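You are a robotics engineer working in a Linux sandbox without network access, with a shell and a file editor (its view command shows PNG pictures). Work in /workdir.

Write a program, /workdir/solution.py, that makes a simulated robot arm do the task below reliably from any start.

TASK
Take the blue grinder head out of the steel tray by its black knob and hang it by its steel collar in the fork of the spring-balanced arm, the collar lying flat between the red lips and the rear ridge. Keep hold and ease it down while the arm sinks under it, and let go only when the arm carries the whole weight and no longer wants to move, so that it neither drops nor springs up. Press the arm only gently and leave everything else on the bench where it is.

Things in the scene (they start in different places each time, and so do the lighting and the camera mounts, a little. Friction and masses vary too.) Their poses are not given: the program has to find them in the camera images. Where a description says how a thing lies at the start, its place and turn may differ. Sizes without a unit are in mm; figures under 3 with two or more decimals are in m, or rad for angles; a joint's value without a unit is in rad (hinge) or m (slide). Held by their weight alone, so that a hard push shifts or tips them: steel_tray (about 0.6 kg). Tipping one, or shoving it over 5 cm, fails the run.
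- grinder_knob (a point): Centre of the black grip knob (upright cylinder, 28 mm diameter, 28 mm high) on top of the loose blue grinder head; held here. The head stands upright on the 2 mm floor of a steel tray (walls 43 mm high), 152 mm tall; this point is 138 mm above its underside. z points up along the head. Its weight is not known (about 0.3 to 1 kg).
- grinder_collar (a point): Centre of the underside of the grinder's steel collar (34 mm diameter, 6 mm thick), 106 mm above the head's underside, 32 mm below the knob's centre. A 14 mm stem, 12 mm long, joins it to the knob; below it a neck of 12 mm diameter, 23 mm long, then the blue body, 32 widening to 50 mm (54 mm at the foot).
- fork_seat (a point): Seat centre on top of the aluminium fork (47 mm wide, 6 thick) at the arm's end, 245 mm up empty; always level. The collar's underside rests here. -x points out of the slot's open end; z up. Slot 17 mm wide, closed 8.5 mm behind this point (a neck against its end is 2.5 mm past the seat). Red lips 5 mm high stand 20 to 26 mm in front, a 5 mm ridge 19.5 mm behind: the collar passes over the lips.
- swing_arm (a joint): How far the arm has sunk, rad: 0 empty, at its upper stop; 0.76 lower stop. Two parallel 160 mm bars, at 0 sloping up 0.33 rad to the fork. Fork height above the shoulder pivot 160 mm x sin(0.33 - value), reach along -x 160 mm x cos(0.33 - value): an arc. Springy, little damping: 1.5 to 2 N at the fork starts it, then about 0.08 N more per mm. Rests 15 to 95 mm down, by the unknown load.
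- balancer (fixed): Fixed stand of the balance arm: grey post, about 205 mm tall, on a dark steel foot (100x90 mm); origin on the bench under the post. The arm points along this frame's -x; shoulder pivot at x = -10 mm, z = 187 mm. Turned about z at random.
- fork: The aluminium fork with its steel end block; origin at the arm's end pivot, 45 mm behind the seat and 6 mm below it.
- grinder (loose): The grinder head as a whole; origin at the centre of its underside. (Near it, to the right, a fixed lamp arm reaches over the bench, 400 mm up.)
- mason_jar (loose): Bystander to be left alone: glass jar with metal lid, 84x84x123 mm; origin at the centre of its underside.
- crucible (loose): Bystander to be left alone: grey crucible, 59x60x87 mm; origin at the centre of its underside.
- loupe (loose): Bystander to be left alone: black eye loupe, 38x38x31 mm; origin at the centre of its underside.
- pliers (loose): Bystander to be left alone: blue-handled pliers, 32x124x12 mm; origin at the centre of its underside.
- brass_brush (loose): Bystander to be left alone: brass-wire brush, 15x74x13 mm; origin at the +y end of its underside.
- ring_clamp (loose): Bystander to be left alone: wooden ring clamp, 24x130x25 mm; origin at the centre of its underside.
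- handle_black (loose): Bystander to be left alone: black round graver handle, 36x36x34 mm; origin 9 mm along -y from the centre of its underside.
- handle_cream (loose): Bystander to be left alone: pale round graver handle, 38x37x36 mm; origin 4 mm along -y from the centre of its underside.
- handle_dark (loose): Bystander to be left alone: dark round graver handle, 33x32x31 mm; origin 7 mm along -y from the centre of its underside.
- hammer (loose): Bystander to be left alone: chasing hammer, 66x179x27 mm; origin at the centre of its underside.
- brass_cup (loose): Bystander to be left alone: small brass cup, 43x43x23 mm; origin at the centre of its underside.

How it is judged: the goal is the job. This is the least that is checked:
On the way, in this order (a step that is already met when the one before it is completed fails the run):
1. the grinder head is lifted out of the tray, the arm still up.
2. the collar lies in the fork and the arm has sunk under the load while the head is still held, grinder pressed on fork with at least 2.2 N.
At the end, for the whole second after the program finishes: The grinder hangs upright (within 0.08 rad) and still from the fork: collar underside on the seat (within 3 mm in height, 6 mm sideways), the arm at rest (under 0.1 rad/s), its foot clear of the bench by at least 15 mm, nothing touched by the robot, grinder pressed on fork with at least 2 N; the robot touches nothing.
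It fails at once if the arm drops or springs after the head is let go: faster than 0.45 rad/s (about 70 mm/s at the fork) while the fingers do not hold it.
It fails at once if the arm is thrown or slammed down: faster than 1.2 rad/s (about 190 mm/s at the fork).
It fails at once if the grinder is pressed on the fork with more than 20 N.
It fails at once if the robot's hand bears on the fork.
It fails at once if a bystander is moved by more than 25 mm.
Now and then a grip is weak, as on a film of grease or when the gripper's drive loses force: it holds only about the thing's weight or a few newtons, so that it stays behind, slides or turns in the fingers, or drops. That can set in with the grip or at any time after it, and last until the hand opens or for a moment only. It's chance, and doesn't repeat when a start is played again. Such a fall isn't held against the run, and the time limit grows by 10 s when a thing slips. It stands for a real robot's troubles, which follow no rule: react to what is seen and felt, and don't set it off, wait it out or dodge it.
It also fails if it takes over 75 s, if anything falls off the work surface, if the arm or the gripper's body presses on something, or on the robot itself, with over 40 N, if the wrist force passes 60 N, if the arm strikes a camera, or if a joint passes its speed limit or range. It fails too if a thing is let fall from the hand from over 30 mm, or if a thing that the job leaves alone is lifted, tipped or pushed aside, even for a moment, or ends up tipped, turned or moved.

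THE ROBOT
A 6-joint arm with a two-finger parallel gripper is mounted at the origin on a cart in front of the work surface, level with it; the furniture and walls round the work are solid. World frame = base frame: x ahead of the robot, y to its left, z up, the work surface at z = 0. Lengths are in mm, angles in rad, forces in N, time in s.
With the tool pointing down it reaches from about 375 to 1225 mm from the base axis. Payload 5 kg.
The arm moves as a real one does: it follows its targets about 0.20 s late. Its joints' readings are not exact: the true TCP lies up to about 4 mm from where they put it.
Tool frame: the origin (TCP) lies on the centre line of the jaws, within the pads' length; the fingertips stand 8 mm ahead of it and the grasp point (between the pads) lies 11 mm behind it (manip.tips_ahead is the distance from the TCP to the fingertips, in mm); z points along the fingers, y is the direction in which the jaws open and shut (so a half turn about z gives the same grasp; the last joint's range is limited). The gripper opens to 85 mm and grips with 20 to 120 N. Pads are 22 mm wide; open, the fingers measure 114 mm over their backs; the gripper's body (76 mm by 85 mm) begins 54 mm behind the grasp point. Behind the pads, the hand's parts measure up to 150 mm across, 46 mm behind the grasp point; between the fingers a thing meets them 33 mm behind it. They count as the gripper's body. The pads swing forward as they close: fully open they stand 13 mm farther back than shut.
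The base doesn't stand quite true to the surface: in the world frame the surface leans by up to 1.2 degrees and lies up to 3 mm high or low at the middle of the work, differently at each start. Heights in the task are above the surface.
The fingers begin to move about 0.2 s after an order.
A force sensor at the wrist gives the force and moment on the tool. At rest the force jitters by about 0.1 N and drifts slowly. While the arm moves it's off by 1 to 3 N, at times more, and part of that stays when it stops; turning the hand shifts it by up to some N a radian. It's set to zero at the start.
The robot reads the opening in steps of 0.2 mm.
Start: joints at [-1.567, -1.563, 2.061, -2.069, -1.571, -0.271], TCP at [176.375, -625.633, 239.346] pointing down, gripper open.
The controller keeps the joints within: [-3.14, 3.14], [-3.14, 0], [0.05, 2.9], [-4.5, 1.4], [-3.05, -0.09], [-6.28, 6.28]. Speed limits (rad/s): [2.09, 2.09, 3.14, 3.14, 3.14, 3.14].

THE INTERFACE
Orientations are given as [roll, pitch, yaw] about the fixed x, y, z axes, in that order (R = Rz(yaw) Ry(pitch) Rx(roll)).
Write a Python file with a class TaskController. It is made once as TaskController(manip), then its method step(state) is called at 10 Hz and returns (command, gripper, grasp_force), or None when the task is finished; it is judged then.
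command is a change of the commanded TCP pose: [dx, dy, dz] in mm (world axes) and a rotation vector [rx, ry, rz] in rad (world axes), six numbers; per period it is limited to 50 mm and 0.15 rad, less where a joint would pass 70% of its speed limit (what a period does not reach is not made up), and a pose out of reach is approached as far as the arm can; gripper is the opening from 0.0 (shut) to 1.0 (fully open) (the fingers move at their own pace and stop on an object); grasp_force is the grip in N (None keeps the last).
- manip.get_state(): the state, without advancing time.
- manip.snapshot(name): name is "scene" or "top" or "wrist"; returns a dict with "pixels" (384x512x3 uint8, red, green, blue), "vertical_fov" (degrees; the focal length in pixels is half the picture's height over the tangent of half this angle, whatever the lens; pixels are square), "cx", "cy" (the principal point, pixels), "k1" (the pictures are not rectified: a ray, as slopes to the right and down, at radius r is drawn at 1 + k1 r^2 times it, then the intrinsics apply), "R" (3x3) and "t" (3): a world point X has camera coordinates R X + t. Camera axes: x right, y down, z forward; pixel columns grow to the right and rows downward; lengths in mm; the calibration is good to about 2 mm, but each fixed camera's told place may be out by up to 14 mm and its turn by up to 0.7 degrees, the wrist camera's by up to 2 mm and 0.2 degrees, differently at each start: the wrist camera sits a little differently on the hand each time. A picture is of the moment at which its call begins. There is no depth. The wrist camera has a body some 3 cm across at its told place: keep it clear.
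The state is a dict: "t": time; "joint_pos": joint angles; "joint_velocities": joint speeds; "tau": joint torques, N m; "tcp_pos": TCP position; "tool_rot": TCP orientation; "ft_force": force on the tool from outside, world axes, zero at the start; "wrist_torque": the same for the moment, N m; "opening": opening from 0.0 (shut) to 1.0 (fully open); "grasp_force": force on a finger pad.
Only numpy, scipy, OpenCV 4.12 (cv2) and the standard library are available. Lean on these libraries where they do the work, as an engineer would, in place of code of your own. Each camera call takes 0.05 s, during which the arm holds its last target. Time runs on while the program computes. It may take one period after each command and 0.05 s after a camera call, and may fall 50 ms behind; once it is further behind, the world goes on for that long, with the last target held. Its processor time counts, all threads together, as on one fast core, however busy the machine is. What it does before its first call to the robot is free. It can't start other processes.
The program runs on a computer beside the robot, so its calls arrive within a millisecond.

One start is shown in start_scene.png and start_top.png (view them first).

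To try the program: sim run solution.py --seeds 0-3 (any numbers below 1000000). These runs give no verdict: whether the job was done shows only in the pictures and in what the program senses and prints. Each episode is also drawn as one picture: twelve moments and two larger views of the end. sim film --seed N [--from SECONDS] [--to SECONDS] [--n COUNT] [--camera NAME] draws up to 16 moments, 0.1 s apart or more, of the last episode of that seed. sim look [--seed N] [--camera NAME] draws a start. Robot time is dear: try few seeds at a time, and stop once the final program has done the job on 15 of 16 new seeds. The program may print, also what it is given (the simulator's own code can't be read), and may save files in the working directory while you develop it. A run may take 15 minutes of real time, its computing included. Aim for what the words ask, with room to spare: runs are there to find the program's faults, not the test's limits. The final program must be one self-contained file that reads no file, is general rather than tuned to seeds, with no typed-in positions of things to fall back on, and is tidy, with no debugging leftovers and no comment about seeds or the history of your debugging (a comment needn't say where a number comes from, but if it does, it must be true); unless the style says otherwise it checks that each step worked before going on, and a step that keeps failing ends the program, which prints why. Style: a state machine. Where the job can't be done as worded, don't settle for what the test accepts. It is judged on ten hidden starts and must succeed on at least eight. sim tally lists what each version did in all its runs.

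View /workdir/start_scene.png

View /workdir/start_top.png

```bash
cd /workdir; ls -la; sim --help; sim run --help; sim look --help; sim film --help; nproc; python3 -V
```

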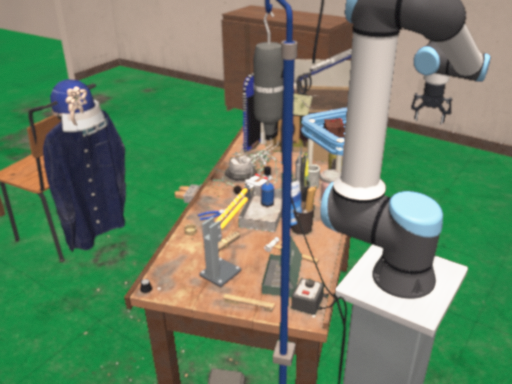

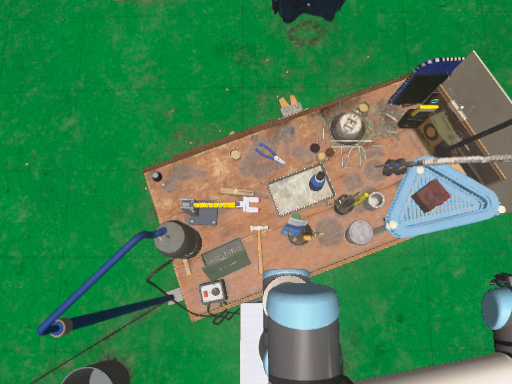

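```text
total 616
drwxr-xr-x  3 agent agent   4096 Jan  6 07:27 .
drwxr-xr-x 23 root  root    4096 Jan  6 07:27 ..
drwxr-xr-x  2 agent agent   4096 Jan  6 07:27 pics
-rw-r--r--  1 agent agent 272741 Jan  1  1970 start_scene.png
-rw-r--r--  1 agent agent 343242 Jan  1  1970 start_top.png
usage: sim [-h] {run,look,film,tally} ...

positional arguments:
  {run,look,film,tally}

options:
  -h, --help            show this help message and exit
usage: sim run [-h] [--seeds SEEDS] [--film] program

positional arguments:
  program

options:
  -h, --help     show this help message and exit
  --seeds SEEDS
  --film
usage: sim look [-h] [--seed SEED] [--camera CAMERA]

options:
  -h, --help       show this help message and exit
  --seed SEED
  --camera CAMERA
usage: sim film [-h] [--seed SEED] [--from START] [--to STOP] [--n N]
                [--camera CAMERA]

options:
  -h, --help       show this help message and exit
  --seed SEED
  --from START
  --to STOP
  --n N
  --camera CAMERA
4
Python 3.13.15
```

```bash
cd /workdir; for s in 0 1 2 3; do for c in top scene wrist; do sim look --seed $s --camera $c; done; done; ls pics; sim tally; python3 -c "import cv2,scipy,numpy;print(cv2.__version__,scipy.__version__,numpy.__version__)"; pip list 2>/dev/null
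```

```text
picture: /workdir/pics/look_1.png
picture: /workdir/pics/look_2.png
picture: /workdir/pics/look_3.png
picture: /workdir/pics/look_4.png
picture: /workdir/pics/look_5.png
picture: /workdir/pics/look_6.png
picture: /workdir/pics/look_7.png
picture: /workdir/pics/look_8.png
picture: /workdir/pics/look_9.png
picture: /workdir/pics/look_10.png
picture: /workdir/pics/look_11.png
picture: /workdir/pics/look_12.png
look_1.png
look_10.png
look_11.png
look_12.png
look_2.png
look_3.png
look_4.png
look_5.png
look_6.png
look_7.png
look_8.png
look_9.png
no runs yet
4.12.0 1.16.1 2.3.5
```

```bash
cd /workdir; cat > mont.py <<'E'
import cv2,sys,numpy as np
out=sys.argv[1]; cols=int(sys.argv[2]); sc=float(sys.argv[3]); ims=[cv2.imread(f) for f in sys.argv[4:]]
ims=[cv2.resize(i,None,fx=sc,fy=sc,interpolation=cv2.INTER_CUBIC) for i in ims]
while len(ims)%cols: ims.append(np.zeros_like(ims[0]))
cv2.imwrite(out,np.vstack([np.hstack(ims[i:i+cols]) for i in range(0,len(ims),cols)]))
E
python3 -c "import cv2;print(cv2.imread('pics/look_1.png').shape)"
python3 mont.py m1.png 2 2 pics/look_{1,4,7,10}.png; python3 mont.py m2.png 2 2 pics/look_{2,5,8,11}.png;python3 mont.py m3.png 2 1 pics/look_{3,6,9,12}.png
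```

View /workdir/m1.png

View /workdir/m2.png

View /workdir/m3.png

```text
(384, 512, 3)
```

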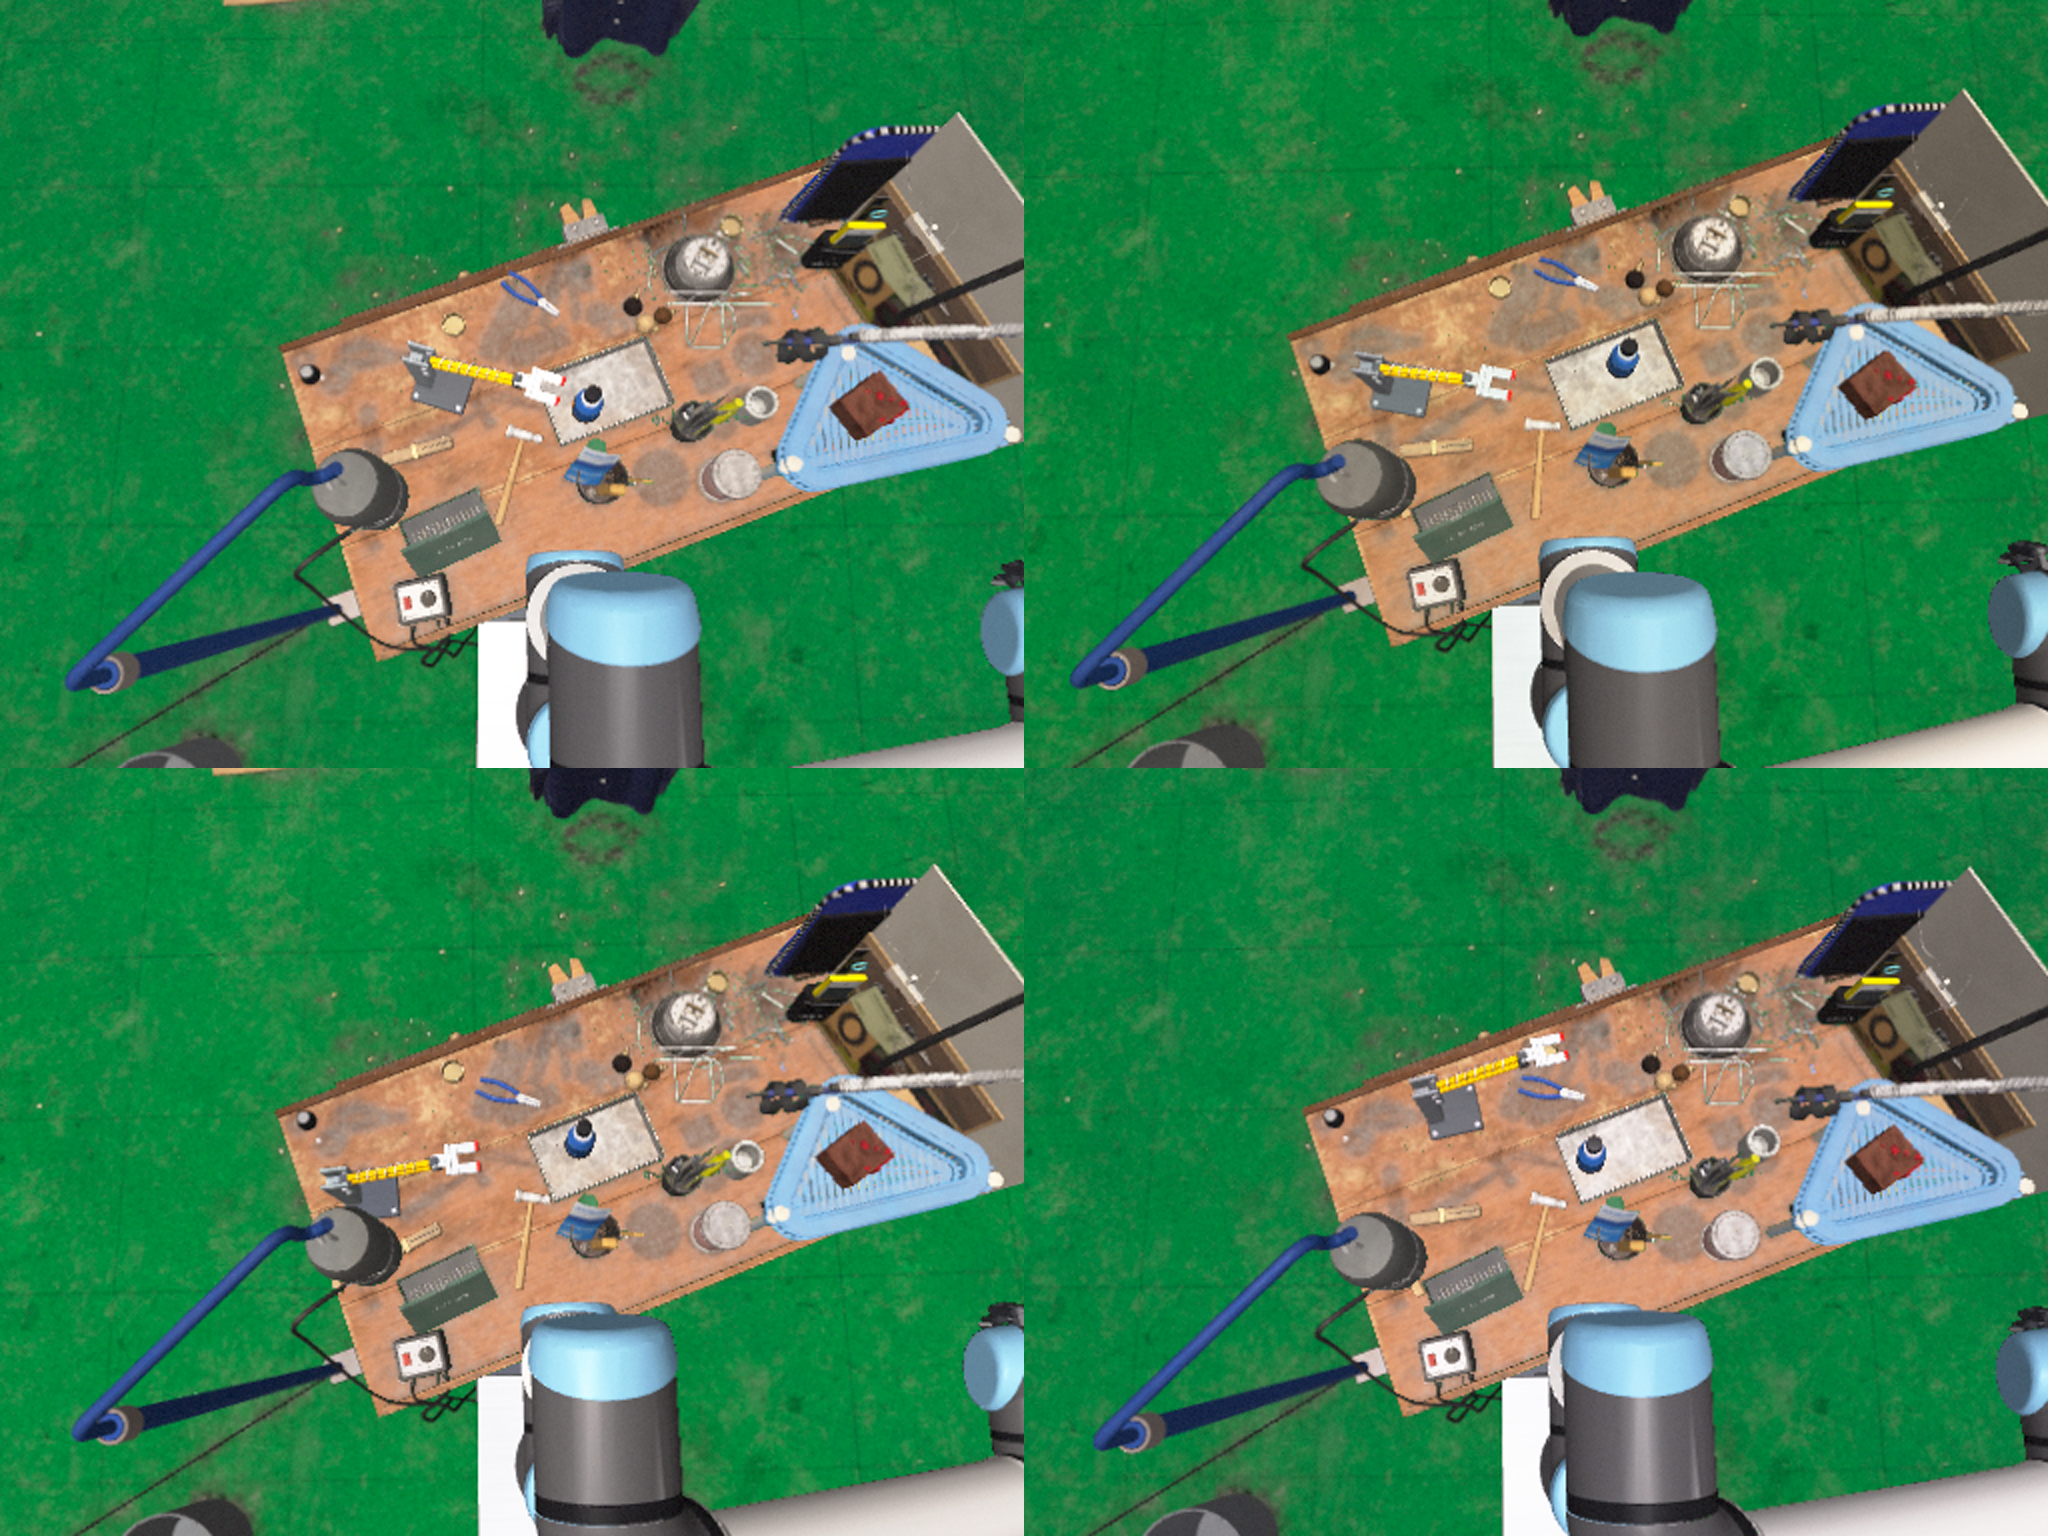

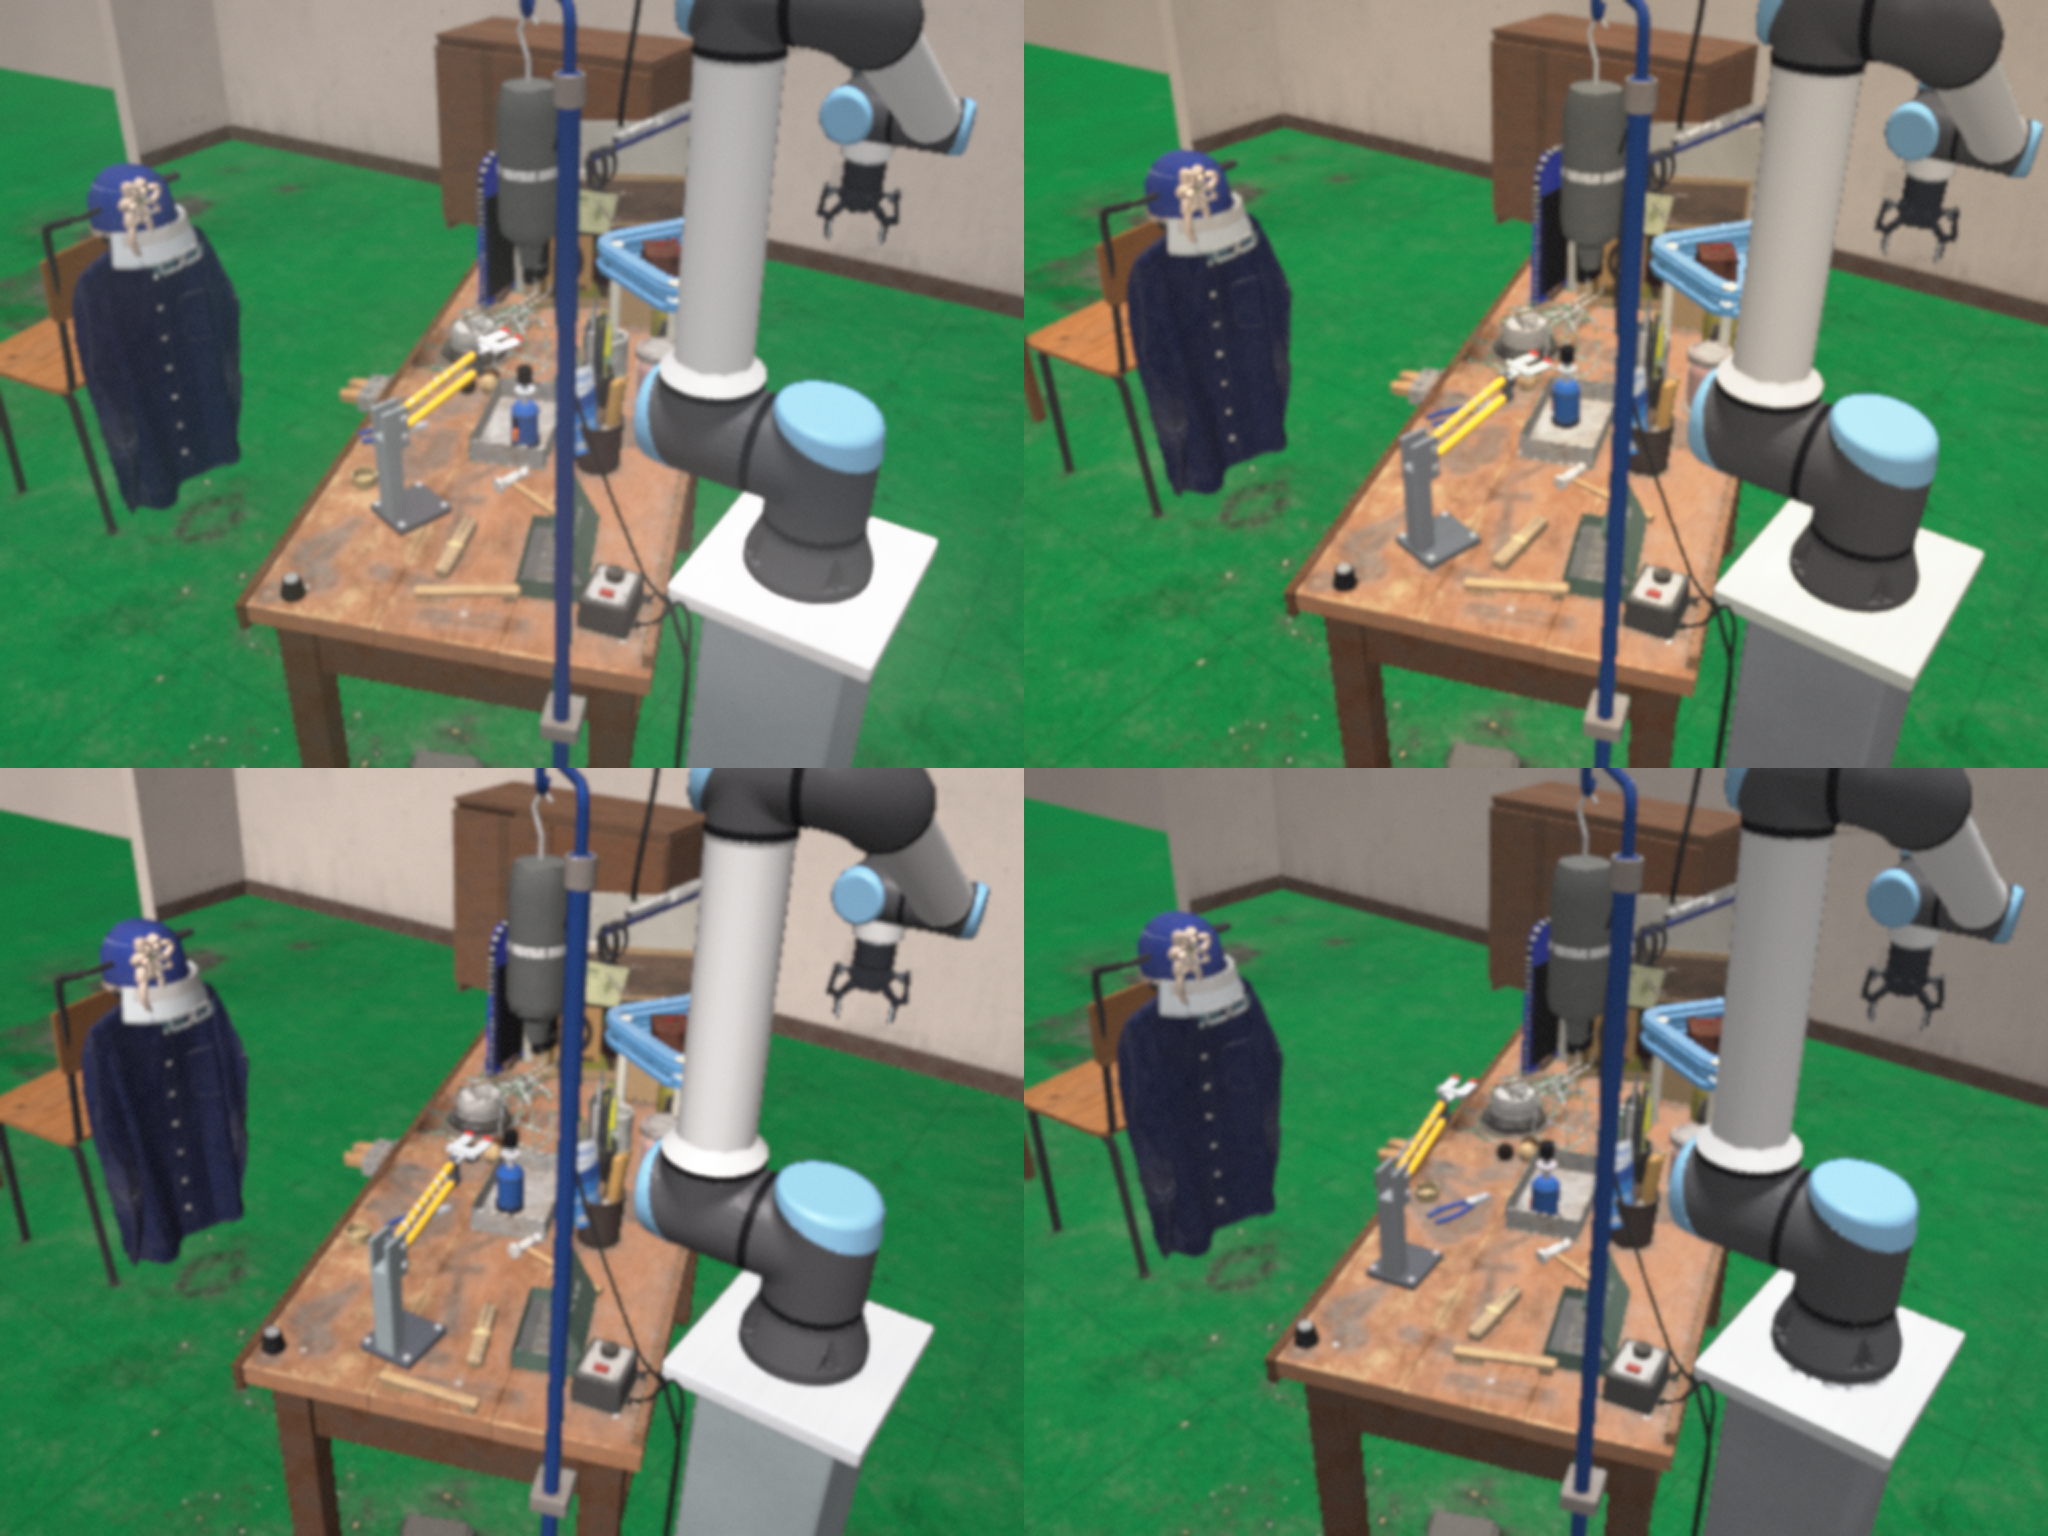

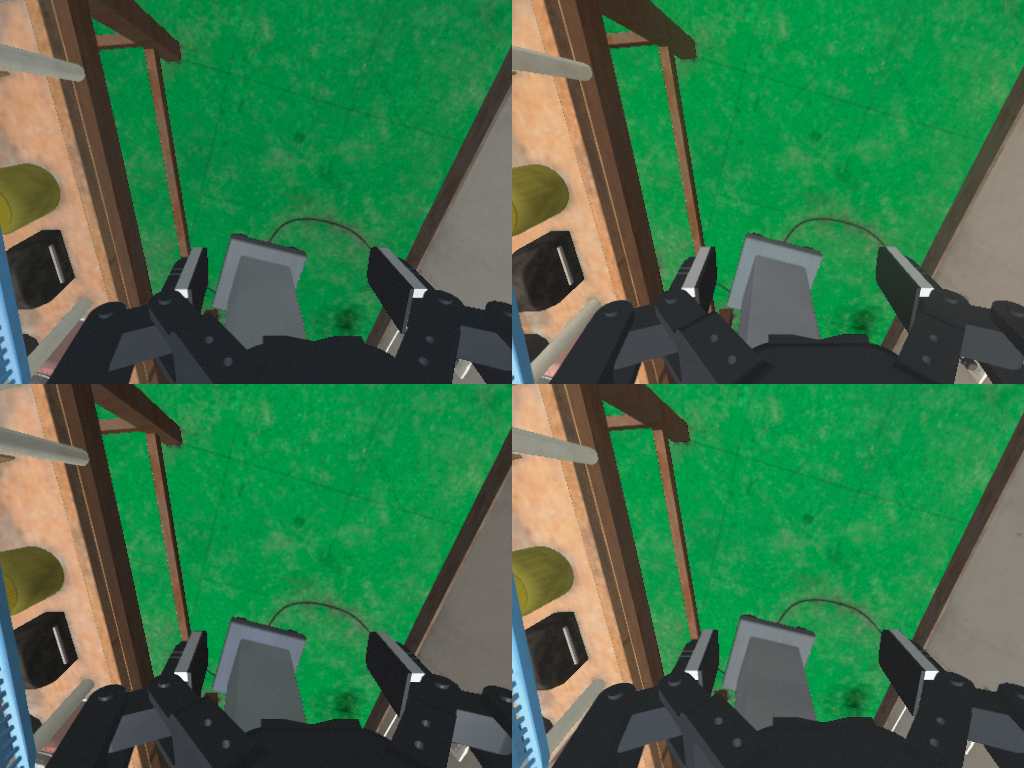

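```bash
cd /workdir; mkdir -p d; cat > dump.py <<'E'
import pickle,numpy as np,time
class TaskController:
    def __init__(s,m):
        s.m=m
    def step(s,st):
        d={n:s.m.snapshot(n) for n in("top","scene","wrist")}
        d['st']=st
        print(st, s.m.tips_ahead, [a for a in dir(s.m) if a[0]!='_'])
        for n in("top","scene","wrist"): print(n,{k:v for k,v in d[n].items() if k!='pixels'})
        pickle.dump(d,open('/workdir/d/start_%d.pkl'%int(time.time()*1000),'wb'))
        return None
E
sim run dump.py --seeds 0; ls d pics
```

```text
seed 0: ran (1.45 s)
  peaks (forces smoothed over 0.04 s; joint_speed as a share of its limit): {'wrist_N': 0.03, 'joint_speed': 0.0}
  printed:
    {'t': 0.0, 'joint_pos': array([-1.56700318, -1.56330158,  2.06120606, -2.06879884, -1.57080004,
           -0.27100858]), 'joint_velocities': array([ 1.00134255e-03, -7.66217881e-04, -1.78600245e-03, -1.38696499e-03,
           -1.21892559e-03,  4.53364450e-05]), 'tau': array([-3.33136959e-01, -4.08627673e+01, -4.17656107e+01, -4.15303266e+00,
           -6.47420639e-04,  3.19526909e-03]), 'tcp_pos': array([ 176.37332227, -625.62956338,  239.34322867]), 'tool_rot': array([ 3.14156283e+00, -9.34560709e-05, -1.29599459e+00]), 'ft_force': array([0., 0., 0.]), 'wrist_torque': array([-6.25361118e-05, -8.79903072e-04,  5.32262519e-04]), 'grasp_force': 0.0, 'opening': 0.9988992974238876} 8.0 ['IKError', 'get_state', 'snapshot', 'tips_ahead']
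    top {'vertical_fov': 51.04730886624082, 'cx': 259.53126972347025, 'cy': 190.7671476031875, 'k1': -0.03372109165010908, 'R': array([[-0.00997149, -0.99989369, -0.0106385 ],
           [-0.97796556,  0.01197035, -0.20842283],
           [ 0.20852802,  0.00832581, -0.97798095]]), 't': array([  92.03747858,  567.16512863, 1360.40748291])}
    scene {'vertical_fov': 40.16757553394876, 'cx': 247.88905610996585, 'cy': 195.2686732826772, 'k1': -0.07276618680589005, 'R': array([[-0.82205133, -0.56871557, -0.02818181],
           [-0.28101222,  0.44824058, -0.84859444],
           [ 0.4952411 , -0.68966875, -0.52829278]]), 't': array([ 444.66772238,  243.75378666, 1546.20535335])}
    wrist {'vertical_fov': 69.84510299566897, 'cx': 253.81830024883806, 'cy': 194.0017008112831, 'k1': 0.01029268250278956, 'R': array([[-9.62588421e-01, -2.70967512e-01, -3.73534929e-04],
           [-2.58299226e-01,  9.17167117e-01,  3.03456734e-01],
           [-8.18843222e-02,  2.92200422e-01, -9.52845146e-01]]), 't': array([ 18.71771763, 579.99352373, 577.02638715])}
1 run
d:
start_1799220838874.pkl

pics:
look_1.png
look_10.png
look_11.png
look_12.png
look_2.png
look_3.png
look_4.png
look_5.png
look_6.png
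look_7.png
look_8.png
look_9.png
```

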